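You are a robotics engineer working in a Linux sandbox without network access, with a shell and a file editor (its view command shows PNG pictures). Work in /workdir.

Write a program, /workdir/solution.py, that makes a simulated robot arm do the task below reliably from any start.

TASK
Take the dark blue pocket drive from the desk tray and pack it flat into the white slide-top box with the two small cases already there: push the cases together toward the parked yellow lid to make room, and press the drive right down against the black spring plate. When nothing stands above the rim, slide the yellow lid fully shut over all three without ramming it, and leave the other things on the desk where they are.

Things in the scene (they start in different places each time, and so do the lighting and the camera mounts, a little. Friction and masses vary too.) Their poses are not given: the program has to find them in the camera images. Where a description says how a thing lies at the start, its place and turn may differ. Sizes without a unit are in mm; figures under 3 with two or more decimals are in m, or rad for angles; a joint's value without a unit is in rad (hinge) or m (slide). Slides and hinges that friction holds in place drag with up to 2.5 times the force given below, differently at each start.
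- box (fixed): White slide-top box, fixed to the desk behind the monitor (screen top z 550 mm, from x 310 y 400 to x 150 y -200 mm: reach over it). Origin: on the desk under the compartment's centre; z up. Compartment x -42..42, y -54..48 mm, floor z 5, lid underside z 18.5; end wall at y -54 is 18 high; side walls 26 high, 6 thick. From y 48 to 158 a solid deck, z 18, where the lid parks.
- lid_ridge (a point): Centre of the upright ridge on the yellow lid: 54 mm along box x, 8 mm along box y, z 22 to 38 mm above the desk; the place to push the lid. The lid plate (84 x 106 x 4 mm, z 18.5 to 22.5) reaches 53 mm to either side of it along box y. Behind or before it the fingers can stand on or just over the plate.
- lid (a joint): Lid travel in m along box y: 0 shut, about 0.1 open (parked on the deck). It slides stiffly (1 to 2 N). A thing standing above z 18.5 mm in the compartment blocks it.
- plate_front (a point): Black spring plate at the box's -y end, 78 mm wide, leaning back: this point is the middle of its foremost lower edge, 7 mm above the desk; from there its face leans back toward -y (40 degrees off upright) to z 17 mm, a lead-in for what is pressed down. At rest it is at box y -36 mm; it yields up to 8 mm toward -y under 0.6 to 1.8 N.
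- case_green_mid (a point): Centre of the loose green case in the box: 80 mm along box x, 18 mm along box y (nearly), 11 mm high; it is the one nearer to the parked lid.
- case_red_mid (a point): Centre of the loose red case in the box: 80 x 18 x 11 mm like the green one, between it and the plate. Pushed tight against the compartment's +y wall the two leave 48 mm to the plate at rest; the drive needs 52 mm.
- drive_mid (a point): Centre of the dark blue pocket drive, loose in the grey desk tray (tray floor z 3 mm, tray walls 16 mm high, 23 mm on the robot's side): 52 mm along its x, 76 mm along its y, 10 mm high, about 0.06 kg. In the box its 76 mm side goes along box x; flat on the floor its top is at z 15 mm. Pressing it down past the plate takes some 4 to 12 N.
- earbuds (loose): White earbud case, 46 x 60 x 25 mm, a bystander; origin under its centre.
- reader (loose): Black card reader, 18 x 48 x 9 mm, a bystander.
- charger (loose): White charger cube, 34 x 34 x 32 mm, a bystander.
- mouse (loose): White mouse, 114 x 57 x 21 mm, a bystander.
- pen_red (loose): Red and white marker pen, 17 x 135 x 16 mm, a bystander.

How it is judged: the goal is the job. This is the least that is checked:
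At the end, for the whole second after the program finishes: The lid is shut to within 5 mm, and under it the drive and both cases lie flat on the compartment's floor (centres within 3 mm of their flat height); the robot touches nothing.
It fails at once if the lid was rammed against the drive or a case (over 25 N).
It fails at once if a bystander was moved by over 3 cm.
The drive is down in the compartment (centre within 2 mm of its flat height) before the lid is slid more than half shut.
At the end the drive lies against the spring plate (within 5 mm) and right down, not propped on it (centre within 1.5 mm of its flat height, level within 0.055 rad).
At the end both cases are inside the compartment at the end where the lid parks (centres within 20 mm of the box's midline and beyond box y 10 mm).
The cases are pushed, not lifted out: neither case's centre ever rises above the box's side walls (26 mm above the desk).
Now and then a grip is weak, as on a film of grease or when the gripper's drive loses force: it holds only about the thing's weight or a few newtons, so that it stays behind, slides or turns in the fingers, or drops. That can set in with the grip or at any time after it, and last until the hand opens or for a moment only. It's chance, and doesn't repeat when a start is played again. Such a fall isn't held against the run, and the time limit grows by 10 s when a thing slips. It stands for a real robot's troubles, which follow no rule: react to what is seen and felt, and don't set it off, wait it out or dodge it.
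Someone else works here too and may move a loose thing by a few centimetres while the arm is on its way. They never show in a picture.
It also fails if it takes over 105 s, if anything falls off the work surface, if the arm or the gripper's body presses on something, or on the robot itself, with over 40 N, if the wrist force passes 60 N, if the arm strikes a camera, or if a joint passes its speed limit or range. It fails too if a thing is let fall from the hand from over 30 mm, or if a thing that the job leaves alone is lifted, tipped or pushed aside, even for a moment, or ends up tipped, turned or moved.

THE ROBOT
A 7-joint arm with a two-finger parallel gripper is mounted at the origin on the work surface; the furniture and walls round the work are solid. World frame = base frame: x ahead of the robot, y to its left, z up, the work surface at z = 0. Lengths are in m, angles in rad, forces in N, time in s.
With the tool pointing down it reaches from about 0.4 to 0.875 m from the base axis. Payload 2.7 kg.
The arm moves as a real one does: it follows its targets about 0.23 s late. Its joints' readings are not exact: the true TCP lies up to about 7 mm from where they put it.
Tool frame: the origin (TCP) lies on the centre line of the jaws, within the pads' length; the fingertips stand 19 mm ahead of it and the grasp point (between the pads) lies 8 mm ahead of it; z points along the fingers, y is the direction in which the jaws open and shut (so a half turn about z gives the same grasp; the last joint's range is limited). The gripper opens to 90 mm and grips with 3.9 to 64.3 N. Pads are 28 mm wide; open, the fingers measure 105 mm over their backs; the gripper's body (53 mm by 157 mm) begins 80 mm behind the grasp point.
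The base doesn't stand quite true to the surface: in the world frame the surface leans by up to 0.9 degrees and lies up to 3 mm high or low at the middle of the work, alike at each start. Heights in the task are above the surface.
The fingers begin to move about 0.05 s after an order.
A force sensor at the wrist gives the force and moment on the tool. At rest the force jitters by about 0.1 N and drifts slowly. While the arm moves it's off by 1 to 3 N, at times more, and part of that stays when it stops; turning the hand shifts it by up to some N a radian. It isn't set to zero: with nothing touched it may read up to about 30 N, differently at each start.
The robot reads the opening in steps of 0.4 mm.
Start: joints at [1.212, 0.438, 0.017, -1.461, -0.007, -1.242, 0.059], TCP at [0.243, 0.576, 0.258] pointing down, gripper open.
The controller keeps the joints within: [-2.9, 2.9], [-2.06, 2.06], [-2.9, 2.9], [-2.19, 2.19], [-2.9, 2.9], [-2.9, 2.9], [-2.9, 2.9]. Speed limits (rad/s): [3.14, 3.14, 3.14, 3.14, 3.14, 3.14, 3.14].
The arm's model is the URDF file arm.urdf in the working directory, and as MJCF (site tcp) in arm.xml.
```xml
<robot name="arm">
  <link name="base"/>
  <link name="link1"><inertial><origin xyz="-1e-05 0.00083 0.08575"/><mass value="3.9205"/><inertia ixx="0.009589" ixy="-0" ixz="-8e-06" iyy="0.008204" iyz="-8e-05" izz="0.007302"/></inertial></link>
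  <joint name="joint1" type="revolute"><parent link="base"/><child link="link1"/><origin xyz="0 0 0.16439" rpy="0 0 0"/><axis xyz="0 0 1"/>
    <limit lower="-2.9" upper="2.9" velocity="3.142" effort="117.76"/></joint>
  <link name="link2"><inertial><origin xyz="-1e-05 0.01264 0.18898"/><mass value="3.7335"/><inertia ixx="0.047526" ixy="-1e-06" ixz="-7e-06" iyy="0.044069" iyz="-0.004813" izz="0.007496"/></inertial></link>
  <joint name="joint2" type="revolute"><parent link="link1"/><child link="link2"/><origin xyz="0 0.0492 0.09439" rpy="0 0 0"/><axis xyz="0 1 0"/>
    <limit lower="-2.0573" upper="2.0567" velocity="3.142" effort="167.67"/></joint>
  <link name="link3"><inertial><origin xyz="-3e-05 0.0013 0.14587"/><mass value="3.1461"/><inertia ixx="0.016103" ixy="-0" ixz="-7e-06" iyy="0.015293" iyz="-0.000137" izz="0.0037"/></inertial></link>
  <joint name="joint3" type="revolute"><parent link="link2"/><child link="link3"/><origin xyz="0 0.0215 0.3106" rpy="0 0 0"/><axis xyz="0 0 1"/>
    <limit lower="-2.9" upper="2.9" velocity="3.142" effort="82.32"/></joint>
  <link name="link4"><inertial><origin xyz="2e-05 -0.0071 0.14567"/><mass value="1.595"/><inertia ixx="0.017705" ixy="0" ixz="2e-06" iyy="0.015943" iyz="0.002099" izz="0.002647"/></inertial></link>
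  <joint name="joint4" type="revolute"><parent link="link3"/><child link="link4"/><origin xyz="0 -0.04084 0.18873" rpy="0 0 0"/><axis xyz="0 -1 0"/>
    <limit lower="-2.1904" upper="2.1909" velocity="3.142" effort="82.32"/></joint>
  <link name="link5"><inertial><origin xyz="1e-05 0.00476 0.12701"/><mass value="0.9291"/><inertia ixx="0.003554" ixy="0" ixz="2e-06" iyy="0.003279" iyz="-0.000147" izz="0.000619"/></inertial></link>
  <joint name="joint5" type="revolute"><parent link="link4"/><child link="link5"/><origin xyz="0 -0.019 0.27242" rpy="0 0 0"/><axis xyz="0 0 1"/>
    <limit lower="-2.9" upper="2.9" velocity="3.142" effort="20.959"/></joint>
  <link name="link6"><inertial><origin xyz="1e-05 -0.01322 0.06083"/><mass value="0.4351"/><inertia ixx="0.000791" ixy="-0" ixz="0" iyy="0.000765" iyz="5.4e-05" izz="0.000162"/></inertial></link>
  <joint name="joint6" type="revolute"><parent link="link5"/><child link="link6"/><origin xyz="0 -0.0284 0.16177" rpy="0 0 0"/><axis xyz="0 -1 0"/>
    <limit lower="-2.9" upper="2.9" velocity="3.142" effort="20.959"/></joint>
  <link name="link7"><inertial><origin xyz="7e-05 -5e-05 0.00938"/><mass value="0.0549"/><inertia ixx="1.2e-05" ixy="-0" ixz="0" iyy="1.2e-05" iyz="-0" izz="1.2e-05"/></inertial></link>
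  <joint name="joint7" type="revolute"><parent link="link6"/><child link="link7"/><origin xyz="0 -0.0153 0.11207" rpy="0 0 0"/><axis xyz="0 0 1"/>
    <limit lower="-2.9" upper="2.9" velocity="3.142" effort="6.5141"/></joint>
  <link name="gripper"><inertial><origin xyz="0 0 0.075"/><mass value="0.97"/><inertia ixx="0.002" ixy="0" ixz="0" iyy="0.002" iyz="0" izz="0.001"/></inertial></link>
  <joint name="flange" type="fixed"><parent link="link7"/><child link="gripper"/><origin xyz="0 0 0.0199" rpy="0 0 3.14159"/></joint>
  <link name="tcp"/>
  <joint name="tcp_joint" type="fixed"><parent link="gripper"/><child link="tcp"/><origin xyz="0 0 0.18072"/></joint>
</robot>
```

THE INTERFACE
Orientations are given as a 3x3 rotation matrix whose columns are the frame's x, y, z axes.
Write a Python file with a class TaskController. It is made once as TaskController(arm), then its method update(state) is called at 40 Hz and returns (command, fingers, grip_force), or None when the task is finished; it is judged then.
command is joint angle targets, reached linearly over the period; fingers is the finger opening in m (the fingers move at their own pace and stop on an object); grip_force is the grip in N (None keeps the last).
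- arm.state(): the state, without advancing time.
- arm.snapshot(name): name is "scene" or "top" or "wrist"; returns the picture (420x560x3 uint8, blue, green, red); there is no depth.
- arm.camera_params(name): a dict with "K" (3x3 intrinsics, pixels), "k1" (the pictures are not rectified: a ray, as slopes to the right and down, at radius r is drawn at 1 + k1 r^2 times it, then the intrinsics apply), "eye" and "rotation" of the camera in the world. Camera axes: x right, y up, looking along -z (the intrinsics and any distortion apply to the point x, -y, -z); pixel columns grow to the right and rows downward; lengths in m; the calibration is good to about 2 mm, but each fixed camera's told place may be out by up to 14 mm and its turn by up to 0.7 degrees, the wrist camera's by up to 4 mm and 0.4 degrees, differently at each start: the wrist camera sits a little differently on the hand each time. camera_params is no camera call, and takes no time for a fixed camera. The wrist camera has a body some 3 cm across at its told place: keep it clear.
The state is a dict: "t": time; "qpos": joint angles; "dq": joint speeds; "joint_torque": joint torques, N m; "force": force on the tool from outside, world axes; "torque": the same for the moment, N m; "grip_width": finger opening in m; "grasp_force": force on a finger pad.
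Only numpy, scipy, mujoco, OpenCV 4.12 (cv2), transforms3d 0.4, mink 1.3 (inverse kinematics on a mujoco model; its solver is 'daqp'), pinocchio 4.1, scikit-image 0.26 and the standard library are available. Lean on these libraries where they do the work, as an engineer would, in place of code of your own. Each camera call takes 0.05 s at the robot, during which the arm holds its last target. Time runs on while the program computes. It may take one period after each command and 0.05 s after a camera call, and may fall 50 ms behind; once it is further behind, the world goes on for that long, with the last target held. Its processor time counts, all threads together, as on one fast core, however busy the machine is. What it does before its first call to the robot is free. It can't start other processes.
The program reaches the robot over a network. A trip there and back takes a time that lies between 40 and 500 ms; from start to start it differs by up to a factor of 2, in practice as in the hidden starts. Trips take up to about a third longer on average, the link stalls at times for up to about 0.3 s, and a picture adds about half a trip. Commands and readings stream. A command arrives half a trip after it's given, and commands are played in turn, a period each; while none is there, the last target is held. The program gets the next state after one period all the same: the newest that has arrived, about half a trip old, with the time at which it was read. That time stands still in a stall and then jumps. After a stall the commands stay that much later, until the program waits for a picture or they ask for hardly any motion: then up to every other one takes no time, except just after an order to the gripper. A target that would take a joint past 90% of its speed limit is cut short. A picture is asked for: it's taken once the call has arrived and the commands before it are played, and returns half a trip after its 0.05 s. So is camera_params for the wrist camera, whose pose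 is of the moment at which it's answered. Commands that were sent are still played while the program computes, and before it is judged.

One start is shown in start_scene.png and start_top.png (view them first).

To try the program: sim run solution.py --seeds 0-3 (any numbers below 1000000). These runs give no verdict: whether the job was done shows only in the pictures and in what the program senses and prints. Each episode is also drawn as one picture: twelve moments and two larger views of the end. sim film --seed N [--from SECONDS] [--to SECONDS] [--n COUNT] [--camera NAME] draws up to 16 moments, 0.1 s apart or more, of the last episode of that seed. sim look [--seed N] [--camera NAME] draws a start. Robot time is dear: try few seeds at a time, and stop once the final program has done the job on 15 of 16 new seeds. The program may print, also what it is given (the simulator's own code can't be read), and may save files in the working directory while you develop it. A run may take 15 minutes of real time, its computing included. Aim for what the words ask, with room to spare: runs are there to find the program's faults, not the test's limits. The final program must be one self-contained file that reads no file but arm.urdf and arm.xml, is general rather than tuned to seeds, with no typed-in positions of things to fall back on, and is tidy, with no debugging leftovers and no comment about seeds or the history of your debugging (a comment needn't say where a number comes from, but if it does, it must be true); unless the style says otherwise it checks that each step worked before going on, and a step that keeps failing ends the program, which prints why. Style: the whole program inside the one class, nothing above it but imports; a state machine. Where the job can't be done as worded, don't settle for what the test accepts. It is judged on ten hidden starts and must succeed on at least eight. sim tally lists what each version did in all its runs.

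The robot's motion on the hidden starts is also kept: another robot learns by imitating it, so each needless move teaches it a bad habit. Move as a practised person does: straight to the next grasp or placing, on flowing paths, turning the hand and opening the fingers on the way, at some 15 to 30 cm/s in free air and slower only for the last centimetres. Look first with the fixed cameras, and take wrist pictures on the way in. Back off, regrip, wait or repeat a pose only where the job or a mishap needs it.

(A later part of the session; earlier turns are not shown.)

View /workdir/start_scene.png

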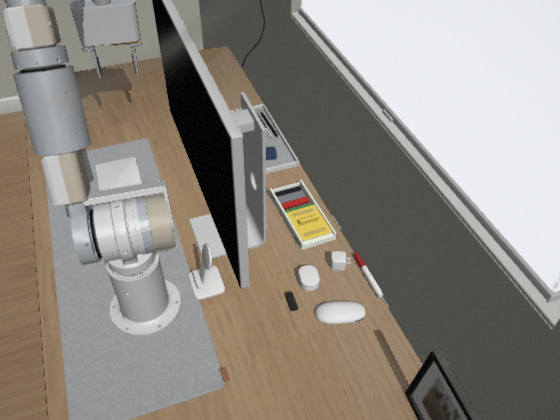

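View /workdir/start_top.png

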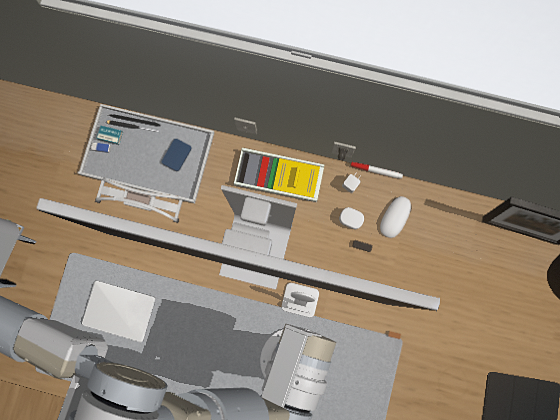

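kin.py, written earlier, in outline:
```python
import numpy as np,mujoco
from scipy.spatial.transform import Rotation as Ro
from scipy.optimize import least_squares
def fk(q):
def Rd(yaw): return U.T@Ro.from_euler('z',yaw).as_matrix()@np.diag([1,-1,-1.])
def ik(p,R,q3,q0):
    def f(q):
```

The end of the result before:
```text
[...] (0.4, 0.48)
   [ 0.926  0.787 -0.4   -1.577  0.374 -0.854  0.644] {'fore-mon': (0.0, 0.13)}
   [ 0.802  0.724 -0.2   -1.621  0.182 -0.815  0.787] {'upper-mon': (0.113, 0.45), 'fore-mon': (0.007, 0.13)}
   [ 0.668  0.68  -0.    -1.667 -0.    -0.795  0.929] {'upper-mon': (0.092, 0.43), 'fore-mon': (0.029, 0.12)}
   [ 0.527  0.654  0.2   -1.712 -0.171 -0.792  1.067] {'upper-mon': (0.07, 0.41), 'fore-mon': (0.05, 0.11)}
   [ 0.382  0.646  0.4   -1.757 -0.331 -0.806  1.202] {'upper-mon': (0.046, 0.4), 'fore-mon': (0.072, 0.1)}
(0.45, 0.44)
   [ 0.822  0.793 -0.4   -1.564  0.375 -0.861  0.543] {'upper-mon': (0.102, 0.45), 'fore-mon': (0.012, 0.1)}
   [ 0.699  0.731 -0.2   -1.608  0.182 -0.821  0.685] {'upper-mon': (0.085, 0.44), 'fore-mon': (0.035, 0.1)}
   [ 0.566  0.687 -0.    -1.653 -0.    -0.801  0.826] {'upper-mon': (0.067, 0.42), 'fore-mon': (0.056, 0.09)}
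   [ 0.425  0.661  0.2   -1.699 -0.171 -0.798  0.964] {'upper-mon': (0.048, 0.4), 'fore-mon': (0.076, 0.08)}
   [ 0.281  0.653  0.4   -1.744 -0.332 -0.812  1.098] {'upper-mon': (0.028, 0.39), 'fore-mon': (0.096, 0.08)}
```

```bash
cd /workdir; cat > k2.py <<'E'
from kin import *
def best(p,R):
    b=None
    for q3 in np.arange(-.8,.9,.05):
        q,c=ik(U.T@p,R,q3,[.3,.45,0,-1.9,0,-.6,0]);cl=clear(q)
        s=min([v[0] for v in cl.values()]+[.13])
        if abs(q[3])>2.17:continue
        s-=.002*abs(q3)
        if b is None or s>b[0]:b=(s,q,cl)
    return b
if __name__=='__main__':
  for p in [(.086,.62,.258),(.2,.62,.26),(.3,.6,.25),(.38,.55,.22),(.42,.45,.2),(.42,.45,.1),(.42,.45,.03),(.40,.53,.03),(.46,.53,.03),(.42,.33,.1),(.42,.2,.2),(.42,.2,.1),(.42,.2,.03),(.42,.08,.04)]:
    print(p,best(np.array(p),Rd(0)))
  for t in (0,.05,.1,.15):
   for p in [(.39,.2,.03),(.39,.08,.04)]:
    print(t,p,best(np.array(p),U.T@Ro.from_euler('y',t).as_matrix()@U@Rd(0)))
E
python k2.py
```

```text
(0.086, 0.62, 0.258) (np.float64(0.13), array([ 1.225,  0.443,  0.   , -1.455, -0.   , -1.244,  1.485]), {})
(0.2, 0.62, 0.26) (np.float64(0.12840000000000001), array([ 1.471,  0.734, -0.8  , -1.237,  0.512, -1.372,  0.969]), {'fore-mon': (0.13, 0.3)})
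(0.3, 0.6, 0.25) (np.float64(0.0684), array([ 1.297,  0.778, -0.8  , -1.189,  0.538, -1.381,  0.813]), {'fore-mon': (0.07, 0.26)})
(0.38, 0.55, 0.22) (np.float64(0.08589999999999999), array([ 0.387,  0.508,  0.55 , -1.485, -0.274, -1.225,  1.234]), {'upper-mon': (0.092, 0.38), 'fore-mon': (0.087, 0.21)})
(0.42, 0.45, 0.2) (np.float64(0.098), array([ 0.248,  0.424,  0.5  , -1.655, -0.221, -1.119,  1.068]), {'upper-mon': (0.099, 0.36), 'fore-mon': (0.099, 0.19)})
(0.42, 0.45, 0.1) (np.float64(0.07529999999999999), array([ 0.36 ,  0.538,  0.35 , -1.727, -0.223, -0.916,  1.062]), {'upper-mon': (0.078, 0.38), 'fore-mon': (0.076, 0.14)})
(0.42, 0.45, 0.03) (np.float64(0.061599999999999995), array([ 0.47 ,  0.641,  0.2  , -1.739, -0.17 , -0.778,  1.013]), {'upper-mon': (0.063, 0.4), 'fore-mon': (0.062, 0.1)})
(0.4, 0.53, 0.03) (np.float64(0.050499999999999996), array([ 0.545,  0.708,  0.25 , -1.608, -0.215, -0.853,  1.14 ]), {'upper-mon': (0.056, 0.42), 'fore-mon': (0.051, 0.08)})
(0.46, 0.53, 0.03) (np.float64(0.043899999999999995), array([ 0.611,  0.789,  0.05 , -1.442, -0.045, -0.912,  0.935]), {'upper-mon': (0.044, 0.45), 'fore-mon': (0.048, 0.05)})
(0.42, 0.33, 0.1) (np.float64(0.0809), array([ 0.033,  0.404,  0.55 , -1.981, -0.282, -0.831,  1.   ]), {'upper-mon': (0.082, 0.35), 'fore-mon': (0.083, 0.17)})
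(0.42, 0.2, 0.2) (np.float64(0.0895), array([-0.404,  0.124,  0.75 , -2.058, -0.101, -0.995,  0.658]), {'fore-mon': (0.091, 0.24), 'wrist-stand': (0.101, 0.13)})
(0.42, 0.2, 0.1) (np.float64(0.07469999999999999), array([-0.287,  0.29 ,  0.65 , -2.164, -0.253, -0.761,  0.788]), {'upper-mon': (0.094, 0.33), 'fore-mon': (0.076, 0.19), 'fore-stand': (0.103, 0.38), 'wrist-stand': (0.098, 0.06)})
(0.42, 0.2, 0.03) (np.float64(0.0599), array([ 0.295,  0.475, -0.05 , -2.08 ,  0.041, -0.587,  0.477]), {'upper-mon': (0.089, 0.37), 'fore-mon': (0.062, 0.14), 'fore-stand': (0.06, 0.38), 'wrist-stand': (0.098, 0.0)})
(0.42, 0.08, 0.04) (np.float64(0.0699), array([ 0.046,  0.407, -0.05 , -2.167,  0.037, -0.569,  0.23 ]), {'upper-mon': (0.082, 0.35), 'fore-mon': (0.07, 0.16), 'fore-stand': (0.073, 0.38), 'wrist-stand': (0.098, 0.0)})
0 (0.39, 0.2, 0.03) (np.float64(0.0388), array([ 0.37 ,  0.451, -0.1  , -2.134,  0.082, -0.559,  0.471]), {'upper-mon': (0.107, 0.37), 'fore-mon': (0.043, 0.17), 'fore-stand': (0.039, 0.38), 'wrist-stand': (0.068, 0.13)})
0 (0.39, 0.08, 0.04) (np.float64(0.0472), array([ 0.355,  0.459, -0.4  , -2.163,  0.322, -0.576, -0.02 ]), {'upper-mon': (0.102, 0.37), 'fore-mon': (0.048, 0.17), 'fore-stand': (0.057, 0.38), 'wrist-stand': (0.068, 0.0)})
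0.05 (0.39, 0.2, 0.03) (np.float64(0.050699999999999995), array([ 0.391,  0.481, -0.15 , -2.086,  0.16 , -0.629,  0.385]), {'upper-mon': (0.101, 0.37), 'fore-mon': (0.051, 0.15), 'fore-stand': (0.051, 0.38), 'wrist-stand': (0.077, 0.13)})
0.05 (0.39, 0.08, 0.04) (np.float64(0.0596), array([ 0.18 ,  0.422, -0.2  , -2.168,  0.164, -0.615,  0.12 ]), {'upper-mon': (0.092, 0.36), 'fore-mon': (0.06, 0.16), 'fore-stand': (0.065, 0.38), 'wrist-stand': (0.077, 0.13)})
0.1 (0.39, 0.2, 0.03) (np.float64(0.0629), array([ 0.293,  0.48 , -0.05 , -2.07 ,  0.114, -0.683,  0.417]), {'upper-mon': (0.087, 0.37), 'fore-mon': (0.064, 0.14), 'fore-stand': (0.063, 0.38), 'wrist-stand': (0.086, 0.13)})
0.1 (0.39, 0.08, 0.04) (np.float64(0.07089999999999999), array([ 0.045,  0.412, -0.05 , -2.161,  0.074, -0.667,  0.199]), {'upper-mon': (0.08, 0.35), 'fore-mon': (0.071, 0.15), 'fore-stand': (0.074, 0.38), 'wrist-stand': (0.086, 0.13)})
0.15 (0.39, 0.2, 0.03) (np.float64(0.075), array([ 0.237,  0.492,  0.   , -2.044,  0.106, -0.74 ,  0.414]), {'upper-mon': (0.076, 0.37), 'fore-mon': (0.075, 0.13), 'fore-stand': (0.075, 0.37), 'wrist-stand': (0.095, 0.13)})
0.15 (0.39, 0.08, 0.04) (np.float64(0.0736), array([ 0.157,  0.468, -0.2  , -2.094,  0.184, -0.743,  0.087]), {'upper-mon': (0.074, 0.36), 'fore-mon': (0.078, 0.14), 'fore-stand': (0.088, 0.36), 'wrist-stand': (0.095, 0.13)})
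```

```bash
cd /workdir; cat > k3.py <<'E'
from kin import *
from scipy.interpolate import CubicSpline
q0=np.array([1.212,0.439,0.017,-1.462,-0.007,-1.242,0.059])
W=[q0]
for p,y,q3 in [((.22,.58,.33),.9,.2),((.36,.50,.32),.3,.35),((.42,.45,.22),0,.45),((.43,.33,.2),0,.4),((.44,.2,.17),0,.2),((.44,.12,.17),0,.1)]:
    q,c=ik(U.T@p,Rd(y),q3,W[-1]);W.append(q);print(q,clear(q))
for a,b in zip(W,W[1:]):
    print(min([v[0] for t in np.linspace(0,1,20) for v in clear(a+t*(b-a)).values()]+[.13]))
open('probe2.py','w').write('''
import numpy as np, pickle
W=np.array(%r)
class TaskController:
    def __init__(s, arm):
        s.arm=arm; s.g=s.run(); s.st=None
    def update(s, st):
        s.st=st
        return next(s.g,None)
    def run(s):
        out=[];log=[]
        for i,(a,b) in enumerate(zip(W,W[1:])):
            for t in np.r_[np.linspace(0,1,50),np.ones(22)]:
                q=a+(b-a)*(3*t*t-2*t**3)
                log.append((q,s.st))
                yield q,[.09,.09,.09,.05,0,0][i],20
            d={}
            for n in ('top','scene','wrist'):
                d[n]=s.arm.snapshot(n); d[n+'_p']=s.arm.camera_params(n)
            d['st']=s.arm.state(); out.append(d)
        pickle.dump((out,log),open('data/arm.pkl','wb'))
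'''%np.round(W,4).tolist())
E
python k3.py
```

```text
[ 0.86   0.368  0.2   -1.39  -0.073 -1.391  0.421] {'fore-mon': (0.119, 0.34), 'wrist-mon': (0.115, 0.09)}
[ 0.488  0.349  0.35  -1.447 -0.12  -1.366  0.804] {'fore-mon': (0.124, 0.29)}
[ 0.285  0.407  0.45  -1.62  -0.189 -1.158  1.039] {'upper-mon': (0.109, 0.36), 'fore-mon': (0.103, 0.19)}
[ 0.133  0.293  0.4   -1.828 -0.13  -1.046  0.844] {'upper-mon': (0.128, 0.34), 'fore-mon': (0.098, 0.21)}
[ 0.065  0.241  0.2   -1.971 -0.059 -0.934  0.555] {'fore-mon': (0.088, 0.21), 'wrist-stand': (0.118, 0.13)}
[-0.009  0.207  0.1   -2.018 -0.026 -0.918  0.365] {'fore-mon': (0.087, 0.21), 'wrist-stand': (0.118, 0.13)}
0.115
0.106
0.103
0.098
0.088
0.087
```

```bash
cd /workdir; sim run probe2.py --seeds 5; cat > v2.py <<'E'
import pickle,cv2,numpy as np
out,log=pickle.load(open('data/arm.pkl','rb'))
cv2.imwrite('pics/a.png',np.vstack([np.hstack([d[n] for n in ('top','scene','wrist')]) for d in out[2:]]))
E
python v2.py
```

View /workdir/pics/a.png

```text
seed 5: ran (17.61 s)
  peaks (forces smoothed over 0.04 s; joint_speed as a share of its limit): {'wrist_N': 0.66, 'joint_speed': 0.14}
seed 5 drawn, picture: /workdir/pics/film_7_5.png
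1 run
```

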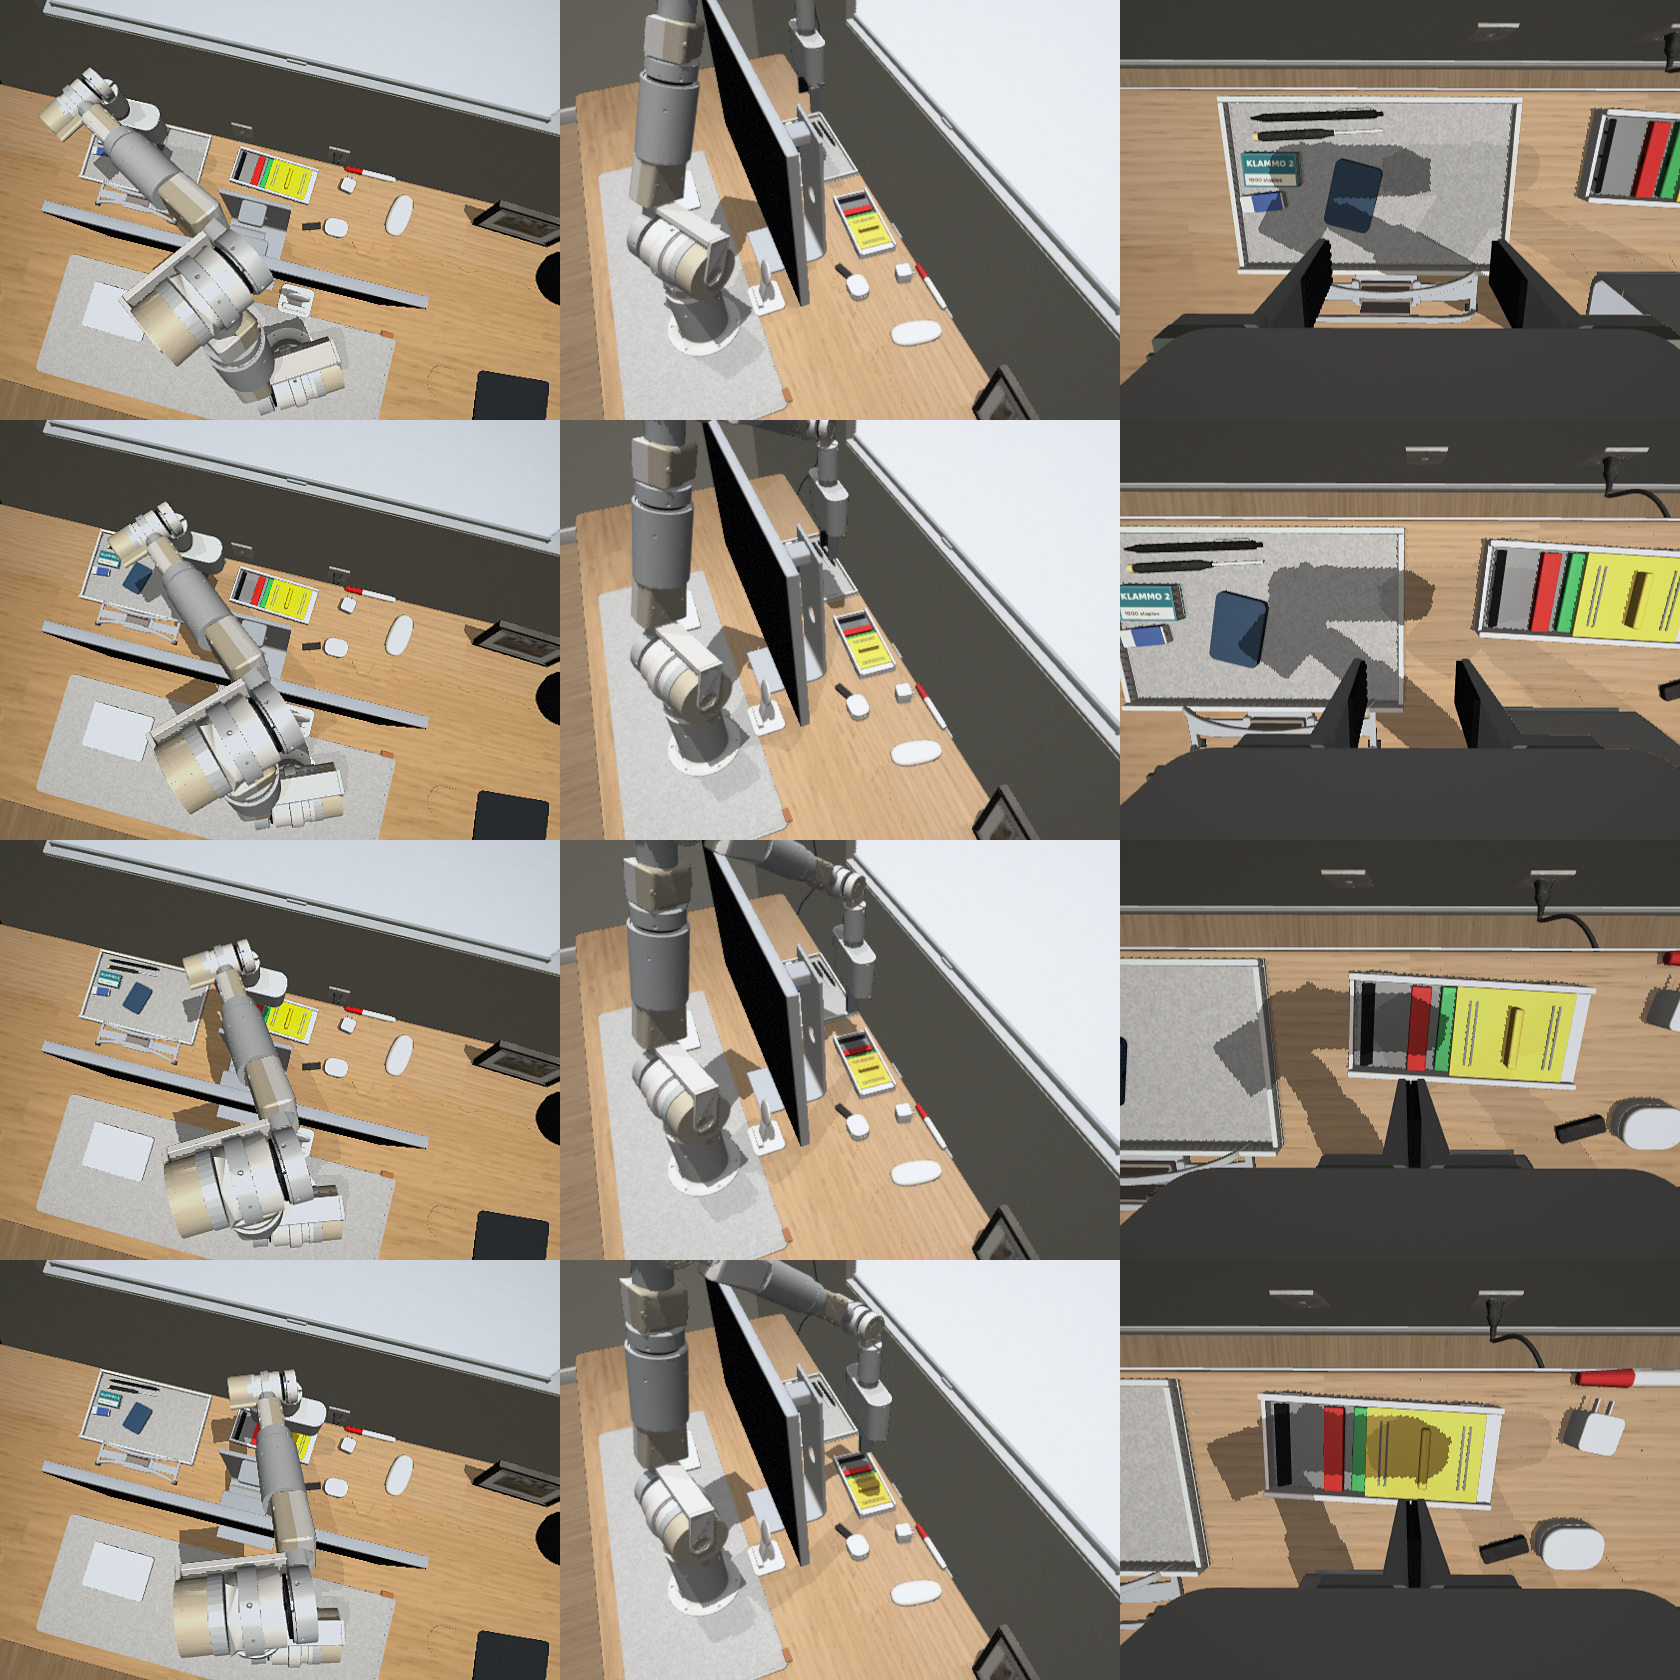

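```bash
cd /workdir; cat > v3.py <<'E'
from kin import *
import pickle,cv2
out,log=pickle.load(open('data/arm.pkl','rb'))
def proj(p,P):
    c=(P-p['eye'])@p['rotation']; a=c[...,0]/-c[...,2]; b=-c[...,1]/-c[...,2]
    f=1+p['k1']*(a*a+b*b);K=p['K'];return np.stack([K[0,0]*a*f+K[0,2],K[1,1]*b*f+K[1,2]],-1)
def draw(d,n):
    im=cv2.resize(d[n],None,fx=4,fy=4,interpolation=cv2.INTER_CUBIC);fk(d['st']['qpos']);p=d[n+'_p']
    for b,y,zs in [(2,.0215,np.arange(.1,.5,.05)),(4,-.019,np.arange(.05,.42,.05)),(6,-.0153,[0,.05,.1])]:
        R=D.xmat[b].reshape(3,3)
        for z in zs:
            c=D.xpos[b]+R@[0,y,z];s=np.cross(R[:,2],c-p['eye']);s/=np.linalg.norm(s)
            for r in (-.05,-.04,-.03,0,.03,.04,.05):
                cv2.circle(im,tuple((proj(p,c+r*s)*4+1.5).astype(int)),3,(0,0,255) if abs(r)!=.04 else (0,255,0),-1)
            cv2.putText(im,f'{z:.2f}',tuple((proj(p,c)*4+1.5).astype(int)),0,.5,(255,0,0),1)
    return im
if __name__=='__main__':
  cv2.imwrite('pics/a.png',np.hstack([draw(out[5],'top')[400:,600:1500],draw(out[5],'scene')[:1280,200:1400]]))
E
python v3.py
```

View /workdir/pics/a.png

View /workdir/pics/film_7_5.png

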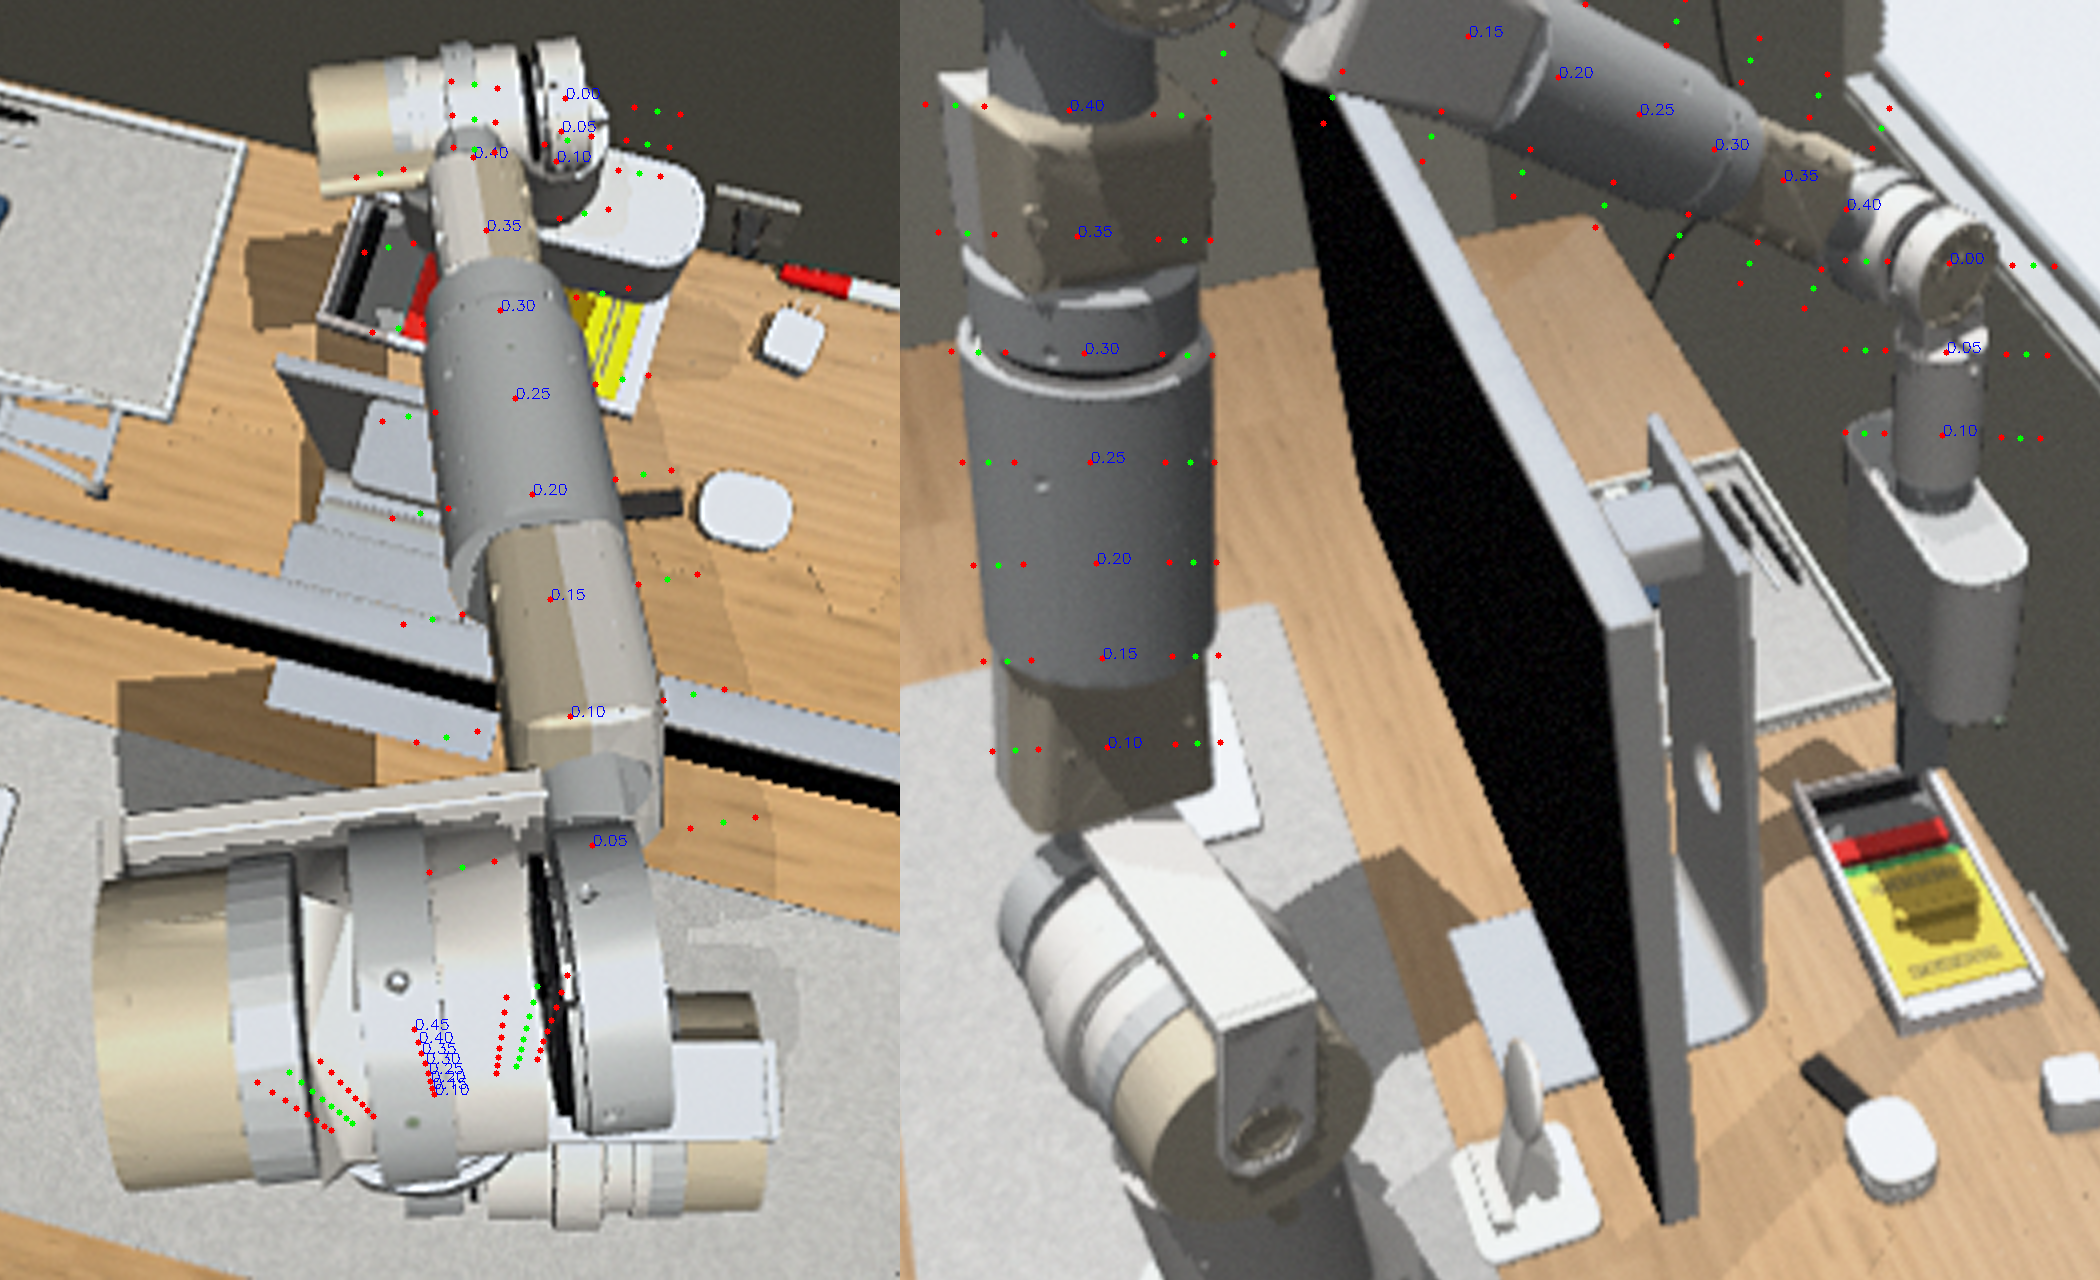

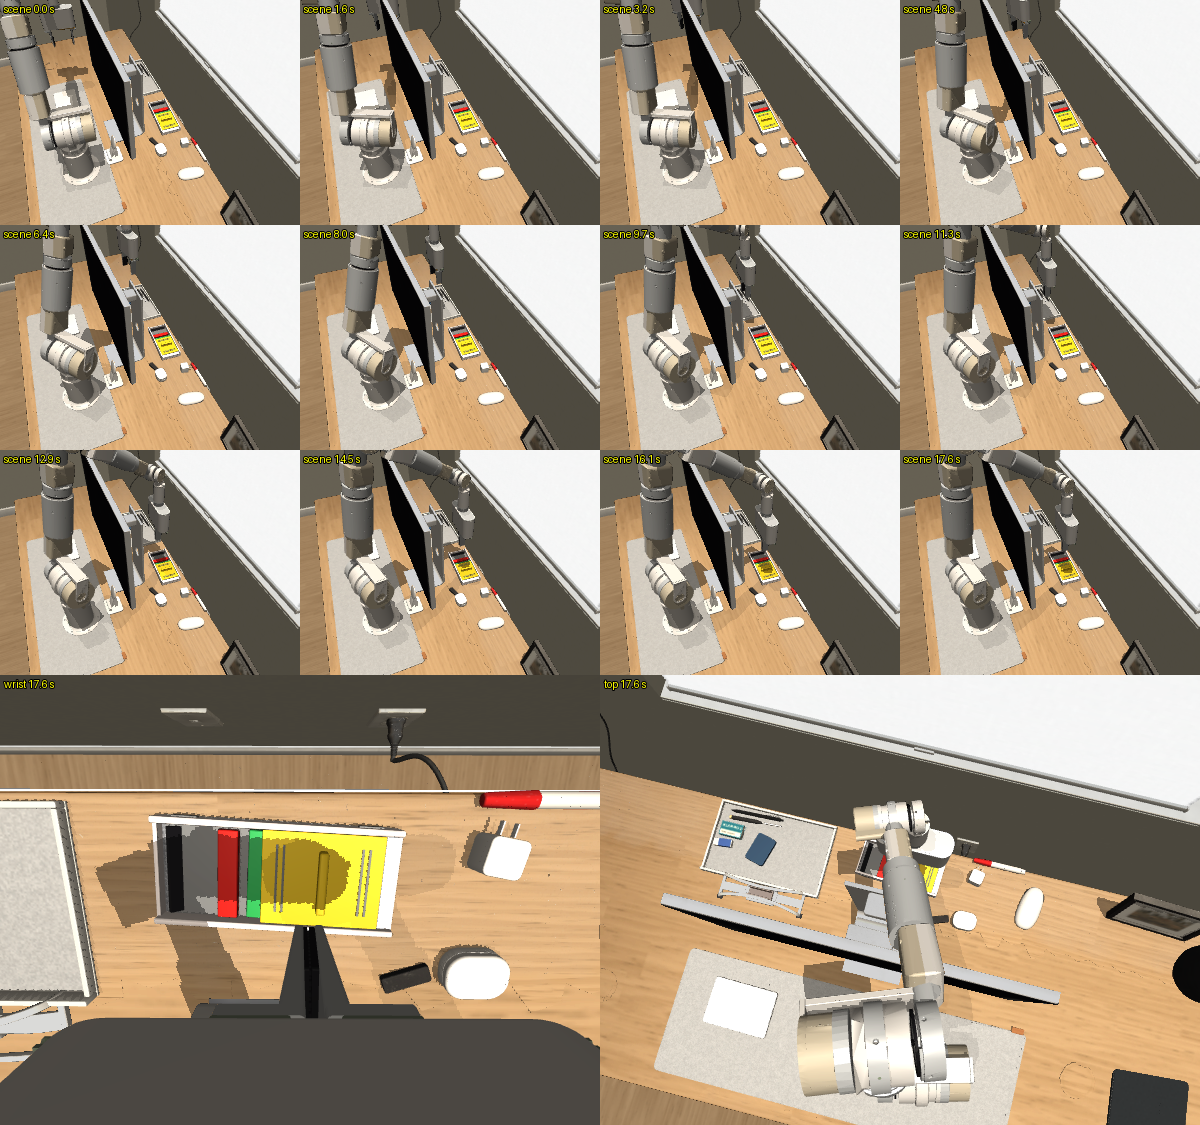

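```bash
cd /workdir; cat > v4.py <<'E'
from kin import *
import pickle,cv2
out,log=pickle.load(open('data/arm.pkl','rb'))
for i in list(range(144,220,3)):
    q,s=log[i];print(i,round(s['t'],3),(fk(q)[0]-fk(s['qpos'])[0])*1000,s['force'],round(s['grip_width'],4))
for i,d in enumerate(out):
    q=log[72*i+71][0];print((fk(q)[0]-fk(d['st']['qpos'])[0])*1000,(q-d['st']['qpos'])*1000,d['st']['force'],d['st']['grip_width'],d['st']['grasp_force'])
    p,R=fk(d['st']['qpos']);print('   ',1000*R.T@(d['wrist_p']['eye']-p),Ro.from_matrix(R.T@d['wrist_p']['rotation']).as_rotvec()*100)
z=lambda im:cv2.resize(im,None,fx=5,fy=5,interpolation=cv2.INTER_NEAREST)
cv2.imwrite('pics/a.png',np.vstack([z(out[4]['wrist'][120:340,160:500]),z(out[2]['wrist'][150:340,130:470])]))
E
python v4.py
```

View /workdir/pics/a.png

```text
144 4.458 [ 0.66  -0.834 -0.261] [  3.04  -10.238  -1.786] 0.0894
147 5.458 [ 0.641 -0.64  -1.126] [  3.026 -10.513  -1.934] 0.0894
150 5.533 [ 2.442 -2.413 -4.265] [  3.046 -10.703  -2.013] 0.0894
153 5.592 [ 5.167 -5.228 -9.171] [  2.952 -10.625  -1.904] 0.0894
156 5.675 [  8.564  -8.869 -15.466] [  2.884 -10.794  -2.118] 0.0894
159 5.75 [ 12.093 -12.92  -22.569] [  2.938 -10.17   -1.819] 0.0894
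162 5.817 [ 15.5   -17.278 -29.958] [  2.68  -10.876  -0.958] 0.0894
165 5.908 [ 17.897 -20.744 -36.267] [  2.282 -10.369  -1.167] 0.0894
168 5.967 [ 20.267 -24.394 -43.027] [  1.959 -10.981  -1.462] 0.0894
171 6.058 [ 20.34  -26.007 -45.831] [  2.862 -10.943  -1.38 ] 0.0894
174 6.133 [ 20.195 -27.477 -46.776] [  3.157 -10.454  -2.058] 0.0894
177 6.208 [ 19.353 -28.026 -45.933] [  2.914 -11.008  -1.977] 0.0894
180 6.275 [ 18.427 -28.296 -44.934] [ 2.254 -9.579 -2.298] 0.0894
183 6.342 [ 17.14  -27.845 -43.126] [  3.195 -11.227  -2.501] 0.0894
186 6.433 [ 14.145 -24.669 -37.281] [  3.464 -11.03   -2.733] 0.0894
189 6.5 [ 12.126 -22.238 -33.155] [  4.154 -11.615  -2.73 ] 0.0894
192 6.575 [  9.497 -18.105 -26.708] [  3.697 -11.505  -2.276] 0.0894
195 6.642 [  7.062 -13.751 -20.197] [  3.929 -10.197  -1.607] 0.0894
198 6.725 [  4.524  -8.903 -13.057] [  2.692 -11.768  -1.192] 0.0894
201 6.808 [ 2.606 -5.051 -7.488] [  2.81  -10.829  -2.314] 0.0894
204 6.875 [ 1.582 -2.897 -4.399] [  3.436 -10.283  -2.779] 0.0894
207 6.925 [ 1.066 -1.874 -2.867] [  2.954 -10.941  -2.674] 0.0894
210 7.033 [ 0.386 -0.846 -1.241] [  3.246 -10.984  -2.388] 0.0894
213 7.108 [ 0.227 -0.629 -0.778] [  2.84  -10.918  -2.165] 0.0894
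216 7.167 [ 0.165 -0.563 -0.591] [  2.715 -10.828  -1.966] 0.0894
219 8.15 [-0.088 -1.306 -0.208] [  2.998 -10.999  -2.108] 0.0894
[ 0.03  -0.026  0.009] [-0.052 -0.021  0.002 -0.012 -0.025  0.004  0.016] [  2.402 -10.58   -1.905] 0.089424 0.0
    [  81.057   -3.371 -161.016] [207.573 207.32   28.673]
[ 0.003  0.003 -0.013] [ 0.004  0.017 -0.012 -0.005  0.013  0.022  0.004] [  3.016 -10.585  -1.958] 0.089424 0.0
    [  81.058   -3.391 -161.013] [207.577 207.318  28.678]
[-0.003 -0.016 -0.024] [-0.008  0.032 -0.013 -0.01   0.004 -0.014 -0.008] [  3.02 -10.92  -2.01] 0.089424 0.0
    [  81.068   -3.38  -160.991] [207.572 207.316  28.676]
[0.003 0.002 0.012] [-0.01  -0.012  0.013  0.016  0.001 -0.019 -0.   ] [  3.439 -10.863  -2.075] 0.050048 0.0
    [  81.062   -3.396 -161.029] [207.58  207.317  28.676]
[0.    0.002 0.005] [ 0.002 -0.007  0.014  0.002 -0.021 -0.011  0.001] [  3.146 -10.9    -1.859] 0.000368 0.0
    [  81.059   -3.401 -161.022] [207.583 207.313  28.673]
[ 0.004 -0.011  0.01 ] [ 0.    -0.015 -0.022  0.007 -0.005 -0.001  0.017] [  3.093 -10.886  -2.139] 0.000368 0.0
    [  81.062   -3.379 -161.027] [207.577 207.321  28.673]
```

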